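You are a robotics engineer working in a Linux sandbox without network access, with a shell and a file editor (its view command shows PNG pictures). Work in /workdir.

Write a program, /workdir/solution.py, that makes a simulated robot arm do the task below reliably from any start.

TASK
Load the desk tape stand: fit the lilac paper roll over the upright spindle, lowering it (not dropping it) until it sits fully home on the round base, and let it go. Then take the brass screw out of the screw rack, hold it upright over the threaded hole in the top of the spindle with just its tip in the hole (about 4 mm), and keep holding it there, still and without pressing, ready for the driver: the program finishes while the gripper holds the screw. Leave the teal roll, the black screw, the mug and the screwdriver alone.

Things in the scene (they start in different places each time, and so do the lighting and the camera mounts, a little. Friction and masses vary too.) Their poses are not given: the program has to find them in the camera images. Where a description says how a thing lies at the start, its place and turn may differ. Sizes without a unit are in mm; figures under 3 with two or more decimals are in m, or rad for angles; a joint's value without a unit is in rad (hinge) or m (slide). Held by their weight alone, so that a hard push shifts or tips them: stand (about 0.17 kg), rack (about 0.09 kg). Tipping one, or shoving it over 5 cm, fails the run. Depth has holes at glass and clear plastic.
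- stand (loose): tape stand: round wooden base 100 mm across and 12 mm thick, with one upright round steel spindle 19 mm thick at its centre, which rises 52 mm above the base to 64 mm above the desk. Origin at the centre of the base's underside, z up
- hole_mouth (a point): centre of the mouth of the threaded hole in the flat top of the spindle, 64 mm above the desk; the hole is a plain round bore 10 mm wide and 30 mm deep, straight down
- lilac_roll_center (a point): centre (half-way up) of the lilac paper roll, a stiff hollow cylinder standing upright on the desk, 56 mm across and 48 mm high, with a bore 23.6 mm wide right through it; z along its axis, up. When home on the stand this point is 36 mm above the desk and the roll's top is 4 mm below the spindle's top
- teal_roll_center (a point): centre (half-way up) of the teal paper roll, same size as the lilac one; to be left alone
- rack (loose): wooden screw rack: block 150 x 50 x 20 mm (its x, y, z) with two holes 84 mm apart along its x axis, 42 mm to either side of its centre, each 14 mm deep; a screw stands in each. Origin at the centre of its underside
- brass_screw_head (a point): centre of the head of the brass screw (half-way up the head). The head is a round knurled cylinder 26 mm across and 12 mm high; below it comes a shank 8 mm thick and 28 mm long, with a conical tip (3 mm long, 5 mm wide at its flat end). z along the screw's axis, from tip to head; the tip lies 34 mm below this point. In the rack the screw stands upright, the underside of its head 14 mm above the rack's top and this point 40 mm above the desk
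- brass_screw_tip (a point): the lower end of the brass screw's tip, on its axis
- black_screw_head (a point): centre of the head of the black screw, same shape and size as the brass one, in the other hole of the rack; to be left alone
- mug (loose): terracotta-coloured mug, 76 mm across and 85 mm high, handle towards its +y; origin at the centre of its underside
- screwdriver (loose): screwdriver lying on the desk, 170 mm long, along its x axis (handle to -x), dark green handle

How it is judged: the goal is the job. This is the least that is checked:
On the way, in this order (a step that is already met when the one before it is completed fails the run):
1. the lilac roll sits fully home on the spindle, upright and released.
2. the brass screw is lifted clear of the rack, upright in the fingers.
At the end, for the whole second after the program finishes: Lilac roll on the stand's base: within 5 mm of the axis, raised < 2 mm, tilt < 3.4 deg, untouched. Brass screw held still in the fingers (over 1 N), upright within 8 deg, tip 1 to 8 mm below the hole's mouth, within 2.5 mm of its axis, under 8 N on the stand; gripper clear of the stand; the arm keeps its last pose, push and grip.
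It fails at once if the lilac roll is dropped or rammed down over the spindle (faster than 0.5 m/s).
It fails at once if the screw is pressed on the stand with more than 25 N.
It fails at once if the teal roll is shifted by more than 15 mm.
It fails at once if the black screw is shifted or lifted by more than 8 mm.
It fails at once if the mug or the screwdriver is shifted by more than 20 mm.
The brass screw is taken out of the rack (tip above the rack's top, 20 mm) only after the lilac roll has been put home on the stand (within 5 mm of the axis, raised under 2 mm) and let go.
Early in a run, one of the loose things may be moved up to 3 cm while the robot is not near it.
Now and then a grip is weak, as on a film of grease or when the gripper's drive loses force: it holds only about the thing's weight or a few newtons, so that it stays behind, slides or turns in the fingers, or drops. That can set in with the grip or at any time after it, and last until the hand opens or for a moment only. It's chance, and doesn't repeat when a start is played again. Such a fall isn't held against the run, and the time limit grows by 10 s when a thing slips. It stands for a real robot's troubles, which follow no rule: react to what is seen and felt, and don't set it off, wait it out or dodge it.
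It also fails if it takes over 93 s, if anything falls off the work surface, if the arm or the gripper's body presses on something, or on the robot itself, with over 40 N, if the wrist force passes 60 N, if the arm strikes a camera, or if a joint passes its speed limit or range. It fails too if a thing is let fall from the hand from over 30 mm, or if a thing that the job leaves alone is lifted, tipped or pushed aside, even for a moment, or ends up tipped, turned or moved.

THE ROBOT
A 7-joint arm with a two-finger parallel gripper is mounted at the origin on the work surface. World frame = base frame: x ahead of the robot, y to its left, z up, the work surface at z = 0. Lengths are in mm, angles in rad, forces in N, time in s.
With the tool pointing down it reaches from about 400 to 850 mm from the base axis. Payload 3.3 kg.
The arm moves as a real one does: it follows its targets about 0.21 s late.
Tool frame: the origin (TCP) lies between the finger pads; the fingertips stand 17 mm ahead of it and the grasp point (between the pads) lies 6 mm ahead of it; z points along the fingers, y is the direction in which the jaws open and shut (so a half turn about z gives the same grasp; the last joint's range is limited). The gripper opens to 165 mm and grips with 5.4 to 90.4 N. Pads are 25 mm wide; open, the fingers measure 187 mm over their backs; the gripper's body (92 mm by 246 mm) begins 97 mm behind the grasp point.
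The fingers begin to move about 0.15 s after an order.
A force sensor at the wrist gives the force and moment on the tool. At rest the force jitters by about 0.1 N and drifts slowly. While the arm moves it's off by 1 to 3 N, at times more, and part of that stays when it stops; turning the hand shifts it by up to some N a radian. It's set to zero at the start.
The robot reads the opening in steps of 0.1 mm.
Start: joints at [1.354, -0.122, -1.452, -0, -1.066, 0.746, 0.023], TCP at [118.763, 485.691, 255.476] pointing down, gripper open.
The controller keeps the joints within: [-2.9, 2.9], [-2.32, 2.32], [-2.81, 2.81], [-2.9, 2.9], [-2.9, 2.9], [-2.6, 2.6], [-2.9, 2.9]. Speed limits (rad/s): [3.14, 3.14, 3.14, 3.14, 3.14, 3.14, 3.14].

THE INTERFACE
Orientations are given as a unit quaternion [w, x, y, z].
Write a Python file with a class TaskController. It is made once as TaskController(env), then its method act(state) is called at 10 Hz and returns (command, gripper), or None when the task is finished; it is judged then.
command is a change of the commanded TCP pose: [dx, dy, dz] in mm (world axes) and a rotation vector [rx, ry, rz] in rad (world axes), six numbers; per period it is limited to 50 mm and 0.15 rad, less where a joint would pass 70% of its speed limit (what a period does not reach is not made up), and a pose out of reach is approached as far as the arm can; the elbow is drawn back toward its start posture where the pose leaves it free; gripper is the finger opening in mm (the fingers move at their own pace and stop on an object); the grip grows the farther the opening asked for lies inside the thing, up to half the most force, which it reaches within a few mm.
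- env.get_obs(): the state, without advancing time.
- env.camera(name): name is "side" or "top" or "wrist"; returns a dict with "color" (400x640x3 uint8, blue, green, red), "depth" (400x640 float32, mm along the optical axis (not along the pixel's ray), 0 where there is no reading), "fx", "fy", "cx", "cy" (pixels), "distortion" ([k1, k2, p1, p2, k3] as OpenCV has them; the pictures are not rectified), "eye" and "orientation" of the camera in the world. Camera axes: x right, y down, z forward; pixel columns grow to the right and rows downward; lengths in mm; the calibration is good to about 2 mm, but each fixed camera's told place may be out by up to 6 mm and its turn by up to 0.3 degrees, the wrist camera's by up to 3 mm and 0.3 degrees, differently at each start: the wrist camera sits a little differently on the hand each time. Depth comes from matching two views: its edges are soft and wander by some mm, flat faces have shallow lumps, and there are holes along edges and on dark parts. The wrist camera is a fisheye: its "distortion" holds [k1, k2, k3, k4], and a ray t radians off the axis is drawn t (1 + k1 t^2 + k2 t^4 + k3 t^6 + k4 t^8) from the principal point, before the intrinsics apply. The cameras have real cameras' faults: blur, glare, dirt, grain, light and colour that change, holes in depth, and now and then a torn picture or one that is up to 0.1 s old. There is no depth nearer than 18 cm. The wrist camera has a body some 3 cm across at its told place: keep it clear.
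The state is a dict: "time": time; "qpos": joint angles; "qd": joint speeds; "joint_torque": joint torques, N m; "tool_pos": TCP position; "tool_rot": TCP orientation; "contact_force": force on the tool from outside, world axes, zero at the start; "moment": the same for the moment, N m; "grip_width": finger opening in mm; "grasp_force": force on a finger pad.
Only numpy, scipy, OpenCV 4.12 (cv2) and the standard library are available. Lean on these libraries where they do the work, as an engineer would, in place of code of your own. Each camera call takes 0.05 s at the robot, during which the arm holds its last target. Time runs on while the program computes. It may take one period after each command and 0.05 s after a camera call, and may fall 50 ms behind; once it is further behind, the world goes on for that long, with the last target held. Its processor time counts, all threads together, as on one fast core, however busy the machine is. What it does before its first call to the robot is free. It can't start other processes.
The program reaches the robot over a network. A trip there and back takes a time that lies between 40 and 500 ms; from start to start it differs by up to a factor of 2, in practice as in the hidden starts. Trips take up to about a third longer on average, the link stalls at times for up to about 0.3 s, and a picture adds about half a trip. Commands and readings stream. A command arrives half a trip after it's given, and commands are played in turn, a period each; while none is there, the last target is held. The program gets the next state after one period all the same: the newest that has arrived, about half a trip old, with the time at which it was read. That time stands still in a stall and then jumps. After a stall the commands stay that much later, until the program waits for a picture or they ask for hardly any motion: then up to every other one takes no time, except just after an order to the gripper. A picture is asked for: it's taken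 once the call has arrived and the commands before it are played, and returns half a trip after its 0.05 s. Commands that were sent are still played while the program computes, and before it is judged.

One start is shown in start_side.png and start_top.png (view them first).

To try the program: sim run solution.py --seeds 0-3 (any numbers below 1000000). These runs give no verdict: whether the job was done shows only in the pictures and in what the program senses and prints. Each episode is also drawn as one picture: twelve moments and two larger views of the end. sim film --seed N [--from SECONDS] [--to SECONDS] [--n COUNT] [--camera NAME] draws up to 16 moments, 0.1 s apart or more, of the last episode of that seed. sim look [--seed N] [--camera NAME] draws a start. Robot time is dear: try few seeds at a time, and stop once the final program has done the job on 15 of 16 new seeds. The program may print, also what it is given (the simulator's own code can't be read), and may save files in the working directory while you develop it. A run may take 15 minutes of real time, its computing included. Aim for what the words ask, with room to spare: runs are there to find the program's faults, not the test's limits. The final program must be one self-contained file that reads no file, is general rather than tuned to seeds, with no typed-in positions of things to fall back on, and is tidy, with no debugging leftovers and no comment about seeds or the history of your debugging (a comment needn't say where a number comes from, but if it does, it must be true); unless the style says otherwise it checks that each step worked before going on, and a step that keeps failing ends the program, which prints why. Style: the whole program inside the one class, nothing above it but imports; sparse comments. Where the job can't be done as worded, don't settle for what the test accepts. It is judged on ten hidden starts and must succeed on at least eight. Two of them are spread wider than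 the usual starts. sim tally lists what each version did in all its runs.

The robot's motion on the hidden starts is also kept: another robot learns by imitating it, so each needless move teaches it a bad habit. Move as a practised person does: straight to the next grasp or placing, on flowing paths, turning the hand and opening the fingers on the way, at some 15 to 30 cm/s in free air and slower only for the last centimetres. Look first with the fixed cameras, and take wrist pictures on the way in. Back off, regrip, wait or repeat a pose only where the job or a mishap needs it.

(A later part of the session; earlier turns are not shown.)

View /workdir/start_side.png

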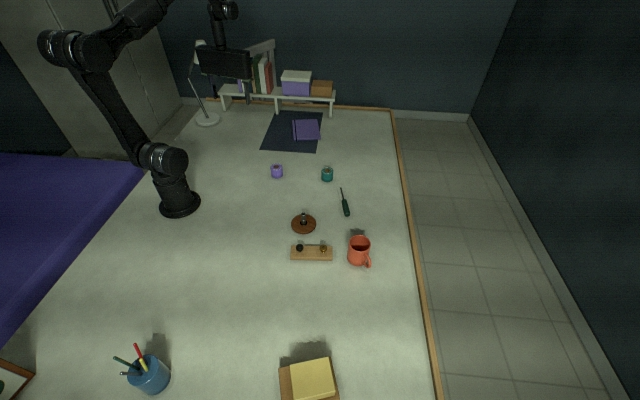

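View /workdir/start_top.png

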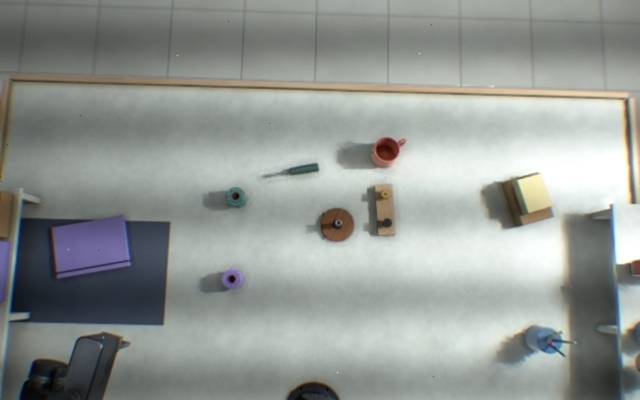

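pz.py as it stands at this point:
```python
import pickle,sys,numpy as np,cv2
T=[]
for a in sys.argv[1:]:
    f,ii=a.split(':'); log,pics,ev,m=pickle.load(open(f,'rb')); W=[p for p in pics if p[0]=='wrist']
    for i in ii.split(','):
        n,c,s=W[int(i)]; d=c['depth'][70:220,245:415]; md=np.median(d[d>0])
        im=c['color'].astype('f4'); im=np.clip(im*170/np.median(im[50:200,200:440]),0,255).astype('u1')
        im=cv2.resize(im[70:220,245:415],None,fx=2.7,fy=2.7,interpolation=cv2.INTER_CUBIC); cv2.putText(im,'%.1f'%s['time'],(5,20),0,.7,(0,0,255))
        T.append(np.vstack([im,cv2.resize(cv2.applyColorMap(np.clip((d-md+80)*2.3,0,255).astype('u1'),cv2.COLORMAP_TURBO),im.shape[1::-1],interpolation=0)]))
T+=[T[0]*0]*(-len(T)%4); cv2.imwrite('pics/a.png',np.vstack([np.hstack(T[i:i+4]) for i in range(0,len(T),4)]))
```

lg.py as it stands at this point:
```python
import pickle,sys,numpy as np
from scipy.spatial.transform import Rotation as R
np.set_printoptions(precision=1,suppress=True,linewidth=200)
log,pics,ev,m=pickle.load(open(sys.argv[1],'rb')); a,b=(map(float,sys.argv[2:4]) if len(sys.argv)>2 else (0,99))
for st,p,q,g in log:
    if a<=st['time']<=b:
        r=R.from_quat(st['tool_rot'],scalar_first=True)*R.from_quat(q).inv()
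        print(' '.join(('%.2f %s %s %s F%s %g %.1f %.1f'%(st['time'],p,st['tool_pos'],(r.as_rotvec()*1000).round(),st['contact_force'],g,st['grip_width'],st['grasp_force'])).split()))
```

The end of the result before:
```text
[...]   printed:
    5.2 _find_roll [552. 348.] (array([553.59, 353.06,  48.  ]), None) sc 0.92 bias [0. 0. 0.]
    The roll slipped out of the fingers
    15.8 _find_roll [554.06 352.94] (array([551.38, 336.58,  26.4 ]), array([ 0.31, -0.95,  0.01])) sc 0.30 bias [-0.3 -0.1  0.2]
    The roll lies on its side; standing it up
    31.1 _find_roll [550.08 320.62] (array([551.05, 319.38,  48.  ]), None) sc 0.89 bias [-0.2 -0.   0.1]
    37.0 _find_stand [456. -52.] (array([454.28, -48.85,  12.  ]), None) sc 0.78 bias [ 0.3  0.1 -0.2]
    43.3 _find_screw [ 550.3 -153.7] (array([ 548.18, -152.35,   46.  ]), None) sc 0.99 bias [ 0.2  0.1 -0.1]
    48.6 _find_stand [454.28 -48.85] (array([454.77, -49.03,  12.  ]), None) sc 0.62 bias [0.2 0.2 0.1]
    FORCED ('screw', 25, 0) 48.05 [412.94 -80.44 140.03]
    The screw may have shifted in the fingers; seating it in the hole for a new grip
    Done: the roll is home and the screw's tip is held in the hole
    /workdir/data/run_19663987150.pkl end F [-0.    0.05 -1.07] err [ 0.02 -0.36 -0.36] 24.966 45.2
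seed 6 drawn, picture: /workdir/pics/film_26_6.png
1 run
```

```bash
cd /workdir; python3 pz.py data/run_19516987728.pkl:-7,-6,-3,-1 data/run_19524665362.pkl:-3,-2,-1; python3 lg.py data/run_19524665362.pkl 41 65 | awk '{print}' | awk 'NR%2==0'; python3 lg.py data/run_19516987728.pkl 7 10
```

View /workdir/pics/a.png

```text
41.98 [507.4 0.7 140.2] [489.4 -3.6 139.9] [-45. 102. -64.] F[0.2 1.2 0.1] 48 48.0 0.0
42.14 [529.6 5.6 140.1] [489.4 -3.6 139.9] [-102. 232. -143.] F[0.2 1.2 0.2] 48 48.0 0.0
42.38 [539.1 7.7 140. ] [489.4 -3.4 139.9] [-153. 347. -212.] F[-0.1 1.2 0.2] 48 48.0 0.0
42.57 [542.5 8.4 140. ] [494.2 -0. 139.5] [-159. 366. -216.] F[-0.1 2.1 -0.3] 48 48.0 0.0
42.78 [542.5 8.4 132.2] [512.8 4.2 139. ] [-112. 267. -155.] F[ 0.6 0.9 -0.9] 48 48.0 0.0
42.97 [542.5 8.4 108.7] [527.7 8.1 138.6] [-62. 158. -86.] F[-0.2 1.4 -1.1] 48 48.0 0.0
43.18 [542.5 8.4 80.1] [536.7 6.3 138.4] [-20. 52. -25.] F[-1.1 0.5 -1.3] 48 48.0 0.0
43.35 [542.5 8.4 65.9] [540.1 6.7 137.8] [-7. 15. -4.] F[-0.9 0.4 -0.4] 48 48.0 0.0
43.58 [542.5 8.4 60.9] [542.8 7.8 127.3] [-1. -1. 0.] F[0.5 0.5 0.5] 48 48.0 0.0
43.79 [542.5 8.4 57.3] [542.8 8.3 100.1] [ 1. -1. 1.] F[ 1.4 1.2 -1.7] 48 48.0 0.0
43.98 [542.5 8.4 53.7] [542.5 8.5 77.8] [1. 0. 0.] F[-0.1 1. -1.1] 48 48.0 0.0
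44.17 [542.5 8.4 50.1] [542.7 8.4 66.1] [ 1. -1. -0.] F[-0. 0.5 -0.3] 48 48.0 0.0
44.38 [542.5 8.4 46.9] [542.9 8.3 60.6] [ 1. -1. -0.] F[-0.7 1.2 -0.5] 48 48.0 0.0
44.58 [542.5 8.4 43.3] [542.9 8.3 56.5] [ 1. -1. -0.] F[0.1 1. 0.2] 48 48.0 0.0
44.75 [542.5 8.4 39.7] [542.8 8.3 53.3] [ 1. -1. -0.] F[-0.2 1. -0.3] 48 48.0 0.0
44.99 [542.5 8.4 36.1] [542.8 8.3 49.2] [ 1. -1. -0.] F[-0.4 1.1 -0.6] 48 48.0 0.0
45.18 [542.5 8.4 32.5] [542.8 8.3 45.8] [ 1. -1. -0.] F[-0.3 0.8 -0.5] 48 48.0 0.0
45.37 [542.5 8.4 28.9] [542.8 8.3 42.5] [ 1. -1. -0.] F[-0.2 0.8 0. ] 48 48.0 0.0
45.58 [542.5 8.4 25.3] [542.8 8.3 38.6] [ 1. -1. -0.] F[-0.2 1. -0.5] 48 48.0 0.0
45.79 [542.5 8.4 22.7] [542.8 8.3 34.9] [ 1. -1. -0.] F[-0.4 0.7 -0.4] 48 48.0 0.0
45.95 [542.5 8.4 22.7] [542.8 8.3 32. ] [ 1. -1. -0.] F[-0.5 1. -0.3] 48 48.0 0.0
46.17 [542.5 8.4 22.7] [542.8 8.3 28.2] [ 1. -1. -0.] F[-0.8 0.8 -0.4] 48 48.0 0.0
46.39 [542.5 8.4 22.7] [542.7 8.3 24.5] [ 1. -1. -0.] F[-0.4 0.8 -0.4] 48 48.0 0.0
46.59 [542.5 8.4 22.7] [542.7 8.3 22.8] [ 1. -1. -0.] F[-0.3 1. -0.6] 16 48.0 0.0
46.79 [542.5 8.4 22.7] [542.8 8.3 22.5] [ 1. -1. -0.] F[-0.2 1. -0.5] 16 48.0 0.0
46.98 [542.5 8.4 22.7] [542.8 8.3 22.4] [ 1. -1. -0.] F[-0.2 0.9 -0.2] 16 48.0 0.0
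47.19 [542.5 8.4 22.7] [542.8 8.3 22.4] [ 1. -1. -0.] F[-0.3 0.9 -0.4] 16 37.3 0.0
47.39 [542.5 8.4 26.1] [542.8 8.3 22.4] [ 1. -1. -1.] F[-0.3 0.7 -0.5] 16 25.0 45.2
47.58 [542.5 8.4 35.7] [542.8 8.3 22.4] [ 1. -1. -1.] F[-0.4 0.9 -0.3] 16 25.0 45.2
47.77 [542.5 8.4 57.9] [542.8 8.3 22.4] [ 1. -1. -1.] F[-0.3 0.8 -0.4] 16 25.0 45.2
47.98 [542.6 8.5 95.8] [542.8 8.3 22.4] [ 1. -1. -1.] F[-0.3 0.8 -0.4] 16 25.0 45.2
48.18 [545.5 10.9 116.8] [541. 8.9 24.2] [ 27. -13. -19.] F[-0.6 1.2 -1.3] 16 25.0 45.2
48.35 [552.2 16.3 130.2] [541.9 8.4 34.5] [ 91. -59. -68.] F[ 0. 0.7 -2.1] 16 25.0 45.2
48.58 [562.7 24.8 137.9] [542.8 7.8 62.9] [ 186. -127. -141.] F[-0.4 0.9 -2.5] 16 25.0 45.2
48.78 [578.2 37.4 140. ] [544.4 8.3 95.3] [ 300. -207. -227.] F[ 0.8 -0.3 -0.4] 16 25.0 45.2
48.98 [599.3 54.4 140. ] [547.4 11.4 117.6] [ 402. -277. -303.] F[ 0.6 -0.4 -0. ] 16 25.0 45.2
49.18 [619.1 70.5 140. ] [553.8 17.1 131.1] [ 473. -324. -356.] F[-1.4 0.6 -0.8] 16 25.0 45.2
49.39 [633.4 82. 140. ] [565.1 27.3 138.8] [ 508. -344. -380.] F[-0.7 0.2 -0.2] 16 25.0 45.2
49.53 [642.1 89. 140. ] [575.6 36.1 140.7] [ 545. -367. -407.] F[ 1. -1.3 -0.7] 16 25.0 45.2
49.76 [646.8 92.8 140. ] [597.3 53.5 141.3] [ 495. -332. -370.] F[ 0.2 1.2 -0.4] 16 25.0 45.2
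49.98 [649.3 94.8 140. ] [620.5 71.3 141. ] [ 410. -276. -300.] F[0.1 0.2 0. ] 16 25.0 45.2
50.17 [650.3 95.6 140. ] [633.4 82.2 140.4] [ 315. -211. -226.] F[ 0.2 -0.5 -1.1] 16 25.0 45.2
50.38 [651.2 101.1 137.7] [642.2 92.4 139.7] [ 194. -129. -132.] F[-0.3 1.8 -1.2] 16 25.0 45.2
50.58 [651.6 103.3 128.1] [647. 96.5 139.5] [101. -65. -62.] F[ 0.5 1. -0.3] 16 25.0 45.2
50.77 [651.6 103.3 120.7] [649.3 97.1 139.6] [ 36. -23. -19.] F[ 0.2 0.8 -0.2] 16 25.0 45.2
50.97 [651.6 103.3 117.1] [650.4 96.8 139.5] [ 9. -5. -4.] F[ 0.4 0.5 -0.5] 16 25.0 45.2
51.17 [651.6 103.3 113.5] [651.7 100.2 136.5] [ 3. -2. -1.] F[0.9 1.2 0.4] 16 25.0 45.2
51.38 [651.6 103.3 110.7] [653.6 103.1 129.5] [ 2. -5. -0.] F[0.7 1.1 0.7] 16 25.0 45.2
51.59 [651.6 103.3 110.7] [652.6 103.4 121.5] [ 2. -2. -1.] F[0.7 0.5 0. ] 16 25.0 45.2
51.78 [651.6 103.3 110. ] [652.1 103.4 117. ] [ 1. -1. -0.] F[0.5 0.4 0.3] 16 25.0 45.2
51.98 [651.6 103.3 106.7] [651.9 103.5 113.1] [ 1. -1. -0.] F[ 0.7 1. -0. ] 16 25.0 45.2
52.18 [651.6 103.3 103.9] [651.8 103.5 110.9] [ 1. -0. -0.] F[ 0.6 0.7 -0. ] 16 25.0 45.2
52.35 [651.6 103.3 103.6] [651.8 103.5 110.6] [ 1. -0. -0.] F[0.5 0.8 0.1] 16 25.0 45.2
52.59 [651.6 103.3 102. ] [651.8 103.6 109. ] [ 1. -1. 0.] F[0.3 0.5 0.1] 16 25.0 45.2
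52.77 [651.6 103.3 99.7] [651.8 103.6 106.4] [ 1. -0. 0.] F[0.2 0.5 0.2] 16 25.0 45.2
52.96 [651.6 103.3 99.7] [651.8 103.3 104.1] [ 1. -0. -0.] F[0.2 0.7 0. ] 16 25.0 45.2
53.19 [651.6 103.3 99.7] [651.9 103.2 103.1] [ 1. -0. -1.] F[0.3 0.5 0.3] 16 25.0 45.2
53.38 [651.6 103.3 99.7] [651.9 103.2 101.4] [ 1. -0. -1.] F[0.5 0.4 0.2] 16 25.0 45.2
53.58 [651.6 103.3 96.1] [651.8 103.2 99.8] [ 1. -0. -1.] F[0.5 0.5 0.4] 16 25.0 45.2
53.73 [651.6 103.3 92.5] [651.9 103.2 99.5] [ 1. -0. -1.] F[0.5 0.8 0.2] 16 25.0 45.2
53.98 [651.6 103.3 92.5] [651.9 103.2 99.5] [ 1. -1. -1.] F[0.3 0.7 0.2] 16 25.0 45.2
54.17 [651.6 103.3 91.6] [651.9 103. 98.6] [ 1. -1. -1.] F[0.3 0.3 0.4] 16 25.0 45.2
54.33 [651.6 103.3 89.2] [651.9 102.7 96.2] [ 1. -2. -3.] F[ 0.6 0.7 -0. ] 16 25.0 45.2
54.58 [651.6 103.3 86.2] [651.9 102.6 92.8] [ 1. -1. -2.] F[ 0.4 0.7 -0.2] 16 25.0 45.2
54.78 [651.6 103.3 85.7] [652. 102.6 92.2] [ 1. -1. -2.] F[0.2 0.8 0.2] 16 25.0 45.2
54.99 [651.6 103.3 85.7] [652. 102.7 90.6] [ 1. -1. -1.] F[0.2 0.8 0.3] 16 25.0 45.2
55.17 [651.6 103.3 85.7] [651.9 102.9 88.6] [ 1. -0. -1.] F[ 0.7 0.8 -0. ] 16 25.0 45.2
55.36 [651.6 103.3 85.7] [651.9 102.9 86.3] [ 1. -0. -1.] F[ 0. 0.6 -0. ] 48 25.0 45.2
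55.59 [651.6 103.3 85.7] [651.9 102.8 85.5] [ 1. -0. -1.] F[ 0.3 0.8 -0. ] 48 25.0 45.2
55.79 [651.6 103.3 94.4] [651.9 103. 85.4] [ 1. -0. -1.] F[0.2 0.5 0.1] 48 25.0 45.2
55.94 [651.3 103.2 110.1] [652. 102.8 85.4] [-21. 14. 27.] F[0.5 0.7 0. ] 48 25.0 45.2
56.17 [648.7 101.5 128.5] [652. 103. 85.4] [-85. 57. 107.] F[0.4 0.8 0.7] 48 45.4 0.0
56.38 [643.2 98. 138.2] [651.7 103.2 85.4] [-179. 120. 224.] F[0.7 0.7 0.2] 48 48.0 0.0
56.56 [634.9 92.8 140. ] [650.6 103.1 91. ] [-287. 196. 359.] F[-0.1 0. -0.1] 48 48.0 0.0
56.77 [622.1 84.7 140. ] [650.4 105.9 110. ] [-369. 247. 467.] F[ 0.7 1.2 -0.2] 48 48.0 0.0
56.97 [613.8 79.4 140. ] [646.7 101.3 127.2] [-412. 277. 514.] F[-0.1 0.6 -0.9] 48 48.0 0.0
57.19 [609.4 76.6 140. ] [642.2 96.9 139.3] [-390. 258. 487.] F[0.5 0.6 0.7] 48 48.0 0.0
57.38 [607.1 75.2 140. ] [633.9 90.9 141.6] [-339. 224. 424.] F[ 0.1 0.6 -0.5] 48 48.0 0.0
57.58 [606.6 74.9 140. ] [622.9 82.4 142.5] [-235. 155. 294.] F[-0.5 1.9 0. ] 48 48.0 0.0
57.78 [608.5 75.8 139.6] [614.6 76.2 142.9] [-131. 87. 169.] F[0.6 0.2 0.5] 48 48.0 0.0
58.74 [623. 82.7 137. ] [606.8 75. 139.6] [ 1. -1. 79.] F[0.2 1.1 0. ] 48 48.0 0.0
58.92 [644.8 93.2 127. ] [606.9 74.9 139.7] [ 1. -1. 175.] F[0.1 1.2 0.2] 48 48.0 0.0
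59.11 [651. 96.1 111.7] [607. 74.8 139.7] [ 1. -1. 253.] F[0.2 1.3 0.2] 48 48.0 0.0
59.33 [651. 96.1 91.5] [612.3 76.9 138.7] [ 1. 1. 242.] F[-1.9 0.7 -0.2] 48 48.0 0.0
59.54 [651. 96.1 82.7] [630.7 85.4 133.7] [ 1. -1. 165.] F[-0.3 2.2 -0.5] 48 48.0 0.0
59.73 [651. 96.1 79.5] [645.6 92.8 124. ] [ 1. -5. 87.] F[0.8 1.6 0.7] 48 48.0 0.0
59.93 [651. 96.1 79.5] [651.7 97.3 109.8] [ 2. -7. 27.] F[0.4 0.1 0.5] 16 48.0 0.0
60.13 [651. 96.1 79.5] [651.2 97.2 92.5] [ 1. -2. 5.] F[ 0.3 2. -0.6] 16 48.0 0.0
60.33 [651. 96.1 79.5] [650.7 97.1 83.4] [ 1. -0. 1.] F[-0. 1.6 0.3] 16 48.0 0.0
60.55 [651. 96.1 79.5] [651.1 96.6 80.2] [ 1. -1. -0.] F[-0.2 1.4 0.3] 16 48.0 0.0
60.75 [651. 96.1 80.8] [651.2 96.1 79.7] [ 1. -1. -1.] F[0. 1.5 0.4] 16 25.0 45.2
60.94 [651. 96.1 86.7] [651.2 96.1 79.7] [ 1. -1. -1.] F[0.1 1.6 1.2] 16 25.0 45.2
61.14 [651. 96.1 97.1] [651.2 96.1 79.7] [ 1. -1. -1.] F[-0. 1.7 2.1] 16 25.0 45.2
61.34 [651. 96.1 102.4] [651.2 96. 79.7] [ 1. -1. -1.] F[-0.1 1.7 2.7] 16 25.0 45.2
61.55 [651. 96.1 103.5] [651.2 96. 79.7] [ 1. -1. -1.] F[-0.1 1.5 0.8] 16 25.0 45.2
61.74 [651. 96.1 103.5] [650.4 95.6 84.5] [-0. 2. -1.] F[ 0.5 1.7 -1.1] 16 25.0 45.2
61.95 [651. 96.1 103.5] [651.2 95.7 95.9] [ 0. -1. -1.] F[ 0.4 1.4 -0.5] 16 25.0 45.2
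62.15 [651. 96.1 103.5] [651.3 95.7 101.6] [ 0. -1. -1.] F[ 0.1 1.1 -0.5] 16 25.0 45.2
62.33 [651. 96.1 103.5] [651.2 95.7 103. ] [ 0. -1. -1.] F[ 0.1 1.2 -0.5] 16 25.0 45.2
7.08 [528.8 159.4 41. ] [529.2 159.1 68.1] [ 1. -2. -3.] F[-0.1 -0.5 -0.8] 78 78.0 0.0
7.18 [528.8 159.4 41. ] [529.1 159. 58.2] [ 0. -0. -2.] F[-0.3 0.2 -0.2] 46 78.0 0.0
7.25 [528.8 159.4 41. ] [529. 159. 53.3] [ 0. -0. -2.] F[ 0.8 -0.8 0.3] 46 78.0 0.0
7.38 [528.8 159.4 41. ] [529. 159. 47.3] [ 0. 0. -1.] F[ 1.2 -0.3 -0.2] 46 78.0 0.0
7.47 [528.8 159.4 41. ] [529. 159. 44.3] [ 0. -0. -1.] F[ 1. -0.2 -0.1] 46 78.0 0.0
7.58 [528.8 159.4 41. ] [529.1 159. 42.5] [ 0. -0. -1.] F[ 0.7 -0.4 -0.2] 46 78.0 0.0
7.68 [528.8 159.4 41. ] [529.1 159. 41.7] [ 0. -0. -1.] F[ 0.4 -0.2 -0.2] 46 78.0 0.0
7.78 [528.8 159.4 41. ] [529.1 159. 41.4] [ 0. -0. -1.] F[ 0.6 -0.2 0.1] 46 65.4 0.0
7.87 [528.8 159.4 42.1] [528.8 159. 41.3] [-0. 0. -1.] F[ 0.8 -0.3 0.5] 46 55.4 45.2
7.97 [528.8 159.4 44.5] [528.8 159. 41.3] [-0. 0. -0.] F[ 0.8 -0.2 0.9] 46 55.4 45.2
8.07 [528.8 159.4 48.1] [528.8 159. 41.2] [-0. 0. 1.] F[ 0.8 -0.1 0.6] 46 54.6 4.8
8.14 [528.8 159.4 53.8] [528.8 159. 41. ] [-0. 0. 1.] F[ 0.6 -0. 0.3] 46 54.6 2.8
8.28 [528.8 159.4 62.5] [528.8 159. 40.9] [-0. 0. 1.] F[ 0.5 -0. 0.4] 46 54.6 2.7
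8.38 [528.8 159.4 75.2] [528.8 159. 40.9] [-0. 0. 1.] F[0.6 0.1 0.3] 46 54.6 2.7
8.47 [528.8 159.4 92.1] [528.8 159. 40.9] [-0. 0. 1.] F[0.6 0.1 0.3] 46 54.6 2.7
8.58 [529.5 157.9 110.1] [528.8 159. 41. ] [-0. 0. 4.] F[ 0.9 0.1 -0.7] 46 54.6 2.7
8.68 [531.5 153.8 123.5] [528.1 158.6 43.6] [-1. 2. 19.] F[ 1.3 -1. -1.3] 46 54.6 2.7
8.78 [534.6 147.5 132.5] [528.2 158.7 49.4] [-0. 2. 43.] F[ 1.6 -0.1 -0.5] 46 54.6 2.7
8.88 [538.9 139. 137.9] [528.2 158.7 57. ] [-0. 2. 75.] F[ 1.2 0. -0. ] 46 54.5 2.7
8.98 [541.4 133.9 141.2] [528.4 158.8 69.3] [-0. 2. 75.] F[ 0.1 -0.7 -0.2] 46 49.2 0.0
9.08 [542.7 131.3 142.8] [529. 159. 84.1] [ 0. 0. 75.] F[-0.1 -0.4 0.5] 46 46.4 0.0
9.18 [542.7 131.3 142.8] [529.5 159.2 98.9] [ 0. -1. 73.] F[ 0.4 -0. 1.2] 46 46.1 0.0
9.28 [542.7 131.3 142.8] [530.5 157.9 113.5] [ 1. -1. 65.] F[ 0.6 -0.5 0.5] 78 46.1 0.0
9.37 [542.7 131.3 142.8] [532.7 152.9 123.9] [ 1. -0. 47.] F[0.4 1. 0.7] 78 46.1 0.0
9.47 [542.7 131.3 142.8] [536.1 145.7 131.9] [ 1. -1. 24.] F[ 0.6 0.1 -0.6] 78 46.1 0.0
9.58 [540.8 130.7 142.7] [539.9 137.3 138.5] [ 1. -2. 13.] F[ 0.3 -0.1 0.6] 78 46.1 0.0
9.68 [535.2 128.9 142.4] [542. 132.2 141.7] [-0. -3. 29.] F[ 1.2 -0.4 0.7] 78 46.1 0.0
9.74 [525.9 125.9 141.8] [542.6 131. 142.6] [ 0. -3. 61.] F[ 1.4 -0.6 0.2] 78 46.1 0.0
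9.88 [514.6 122.2 141.2] [542.8 130.3 143. ] [ 0. -2. 100.] F[ 0.7 0.1 -0. ] 78 60.4 0.0
9.98 [506.5 119.6 140.7] [542.8 130.4 142.9] [ 0. -2. 142.] F[ 0.9 -0. -0.1] 78 75.6 0.0
```

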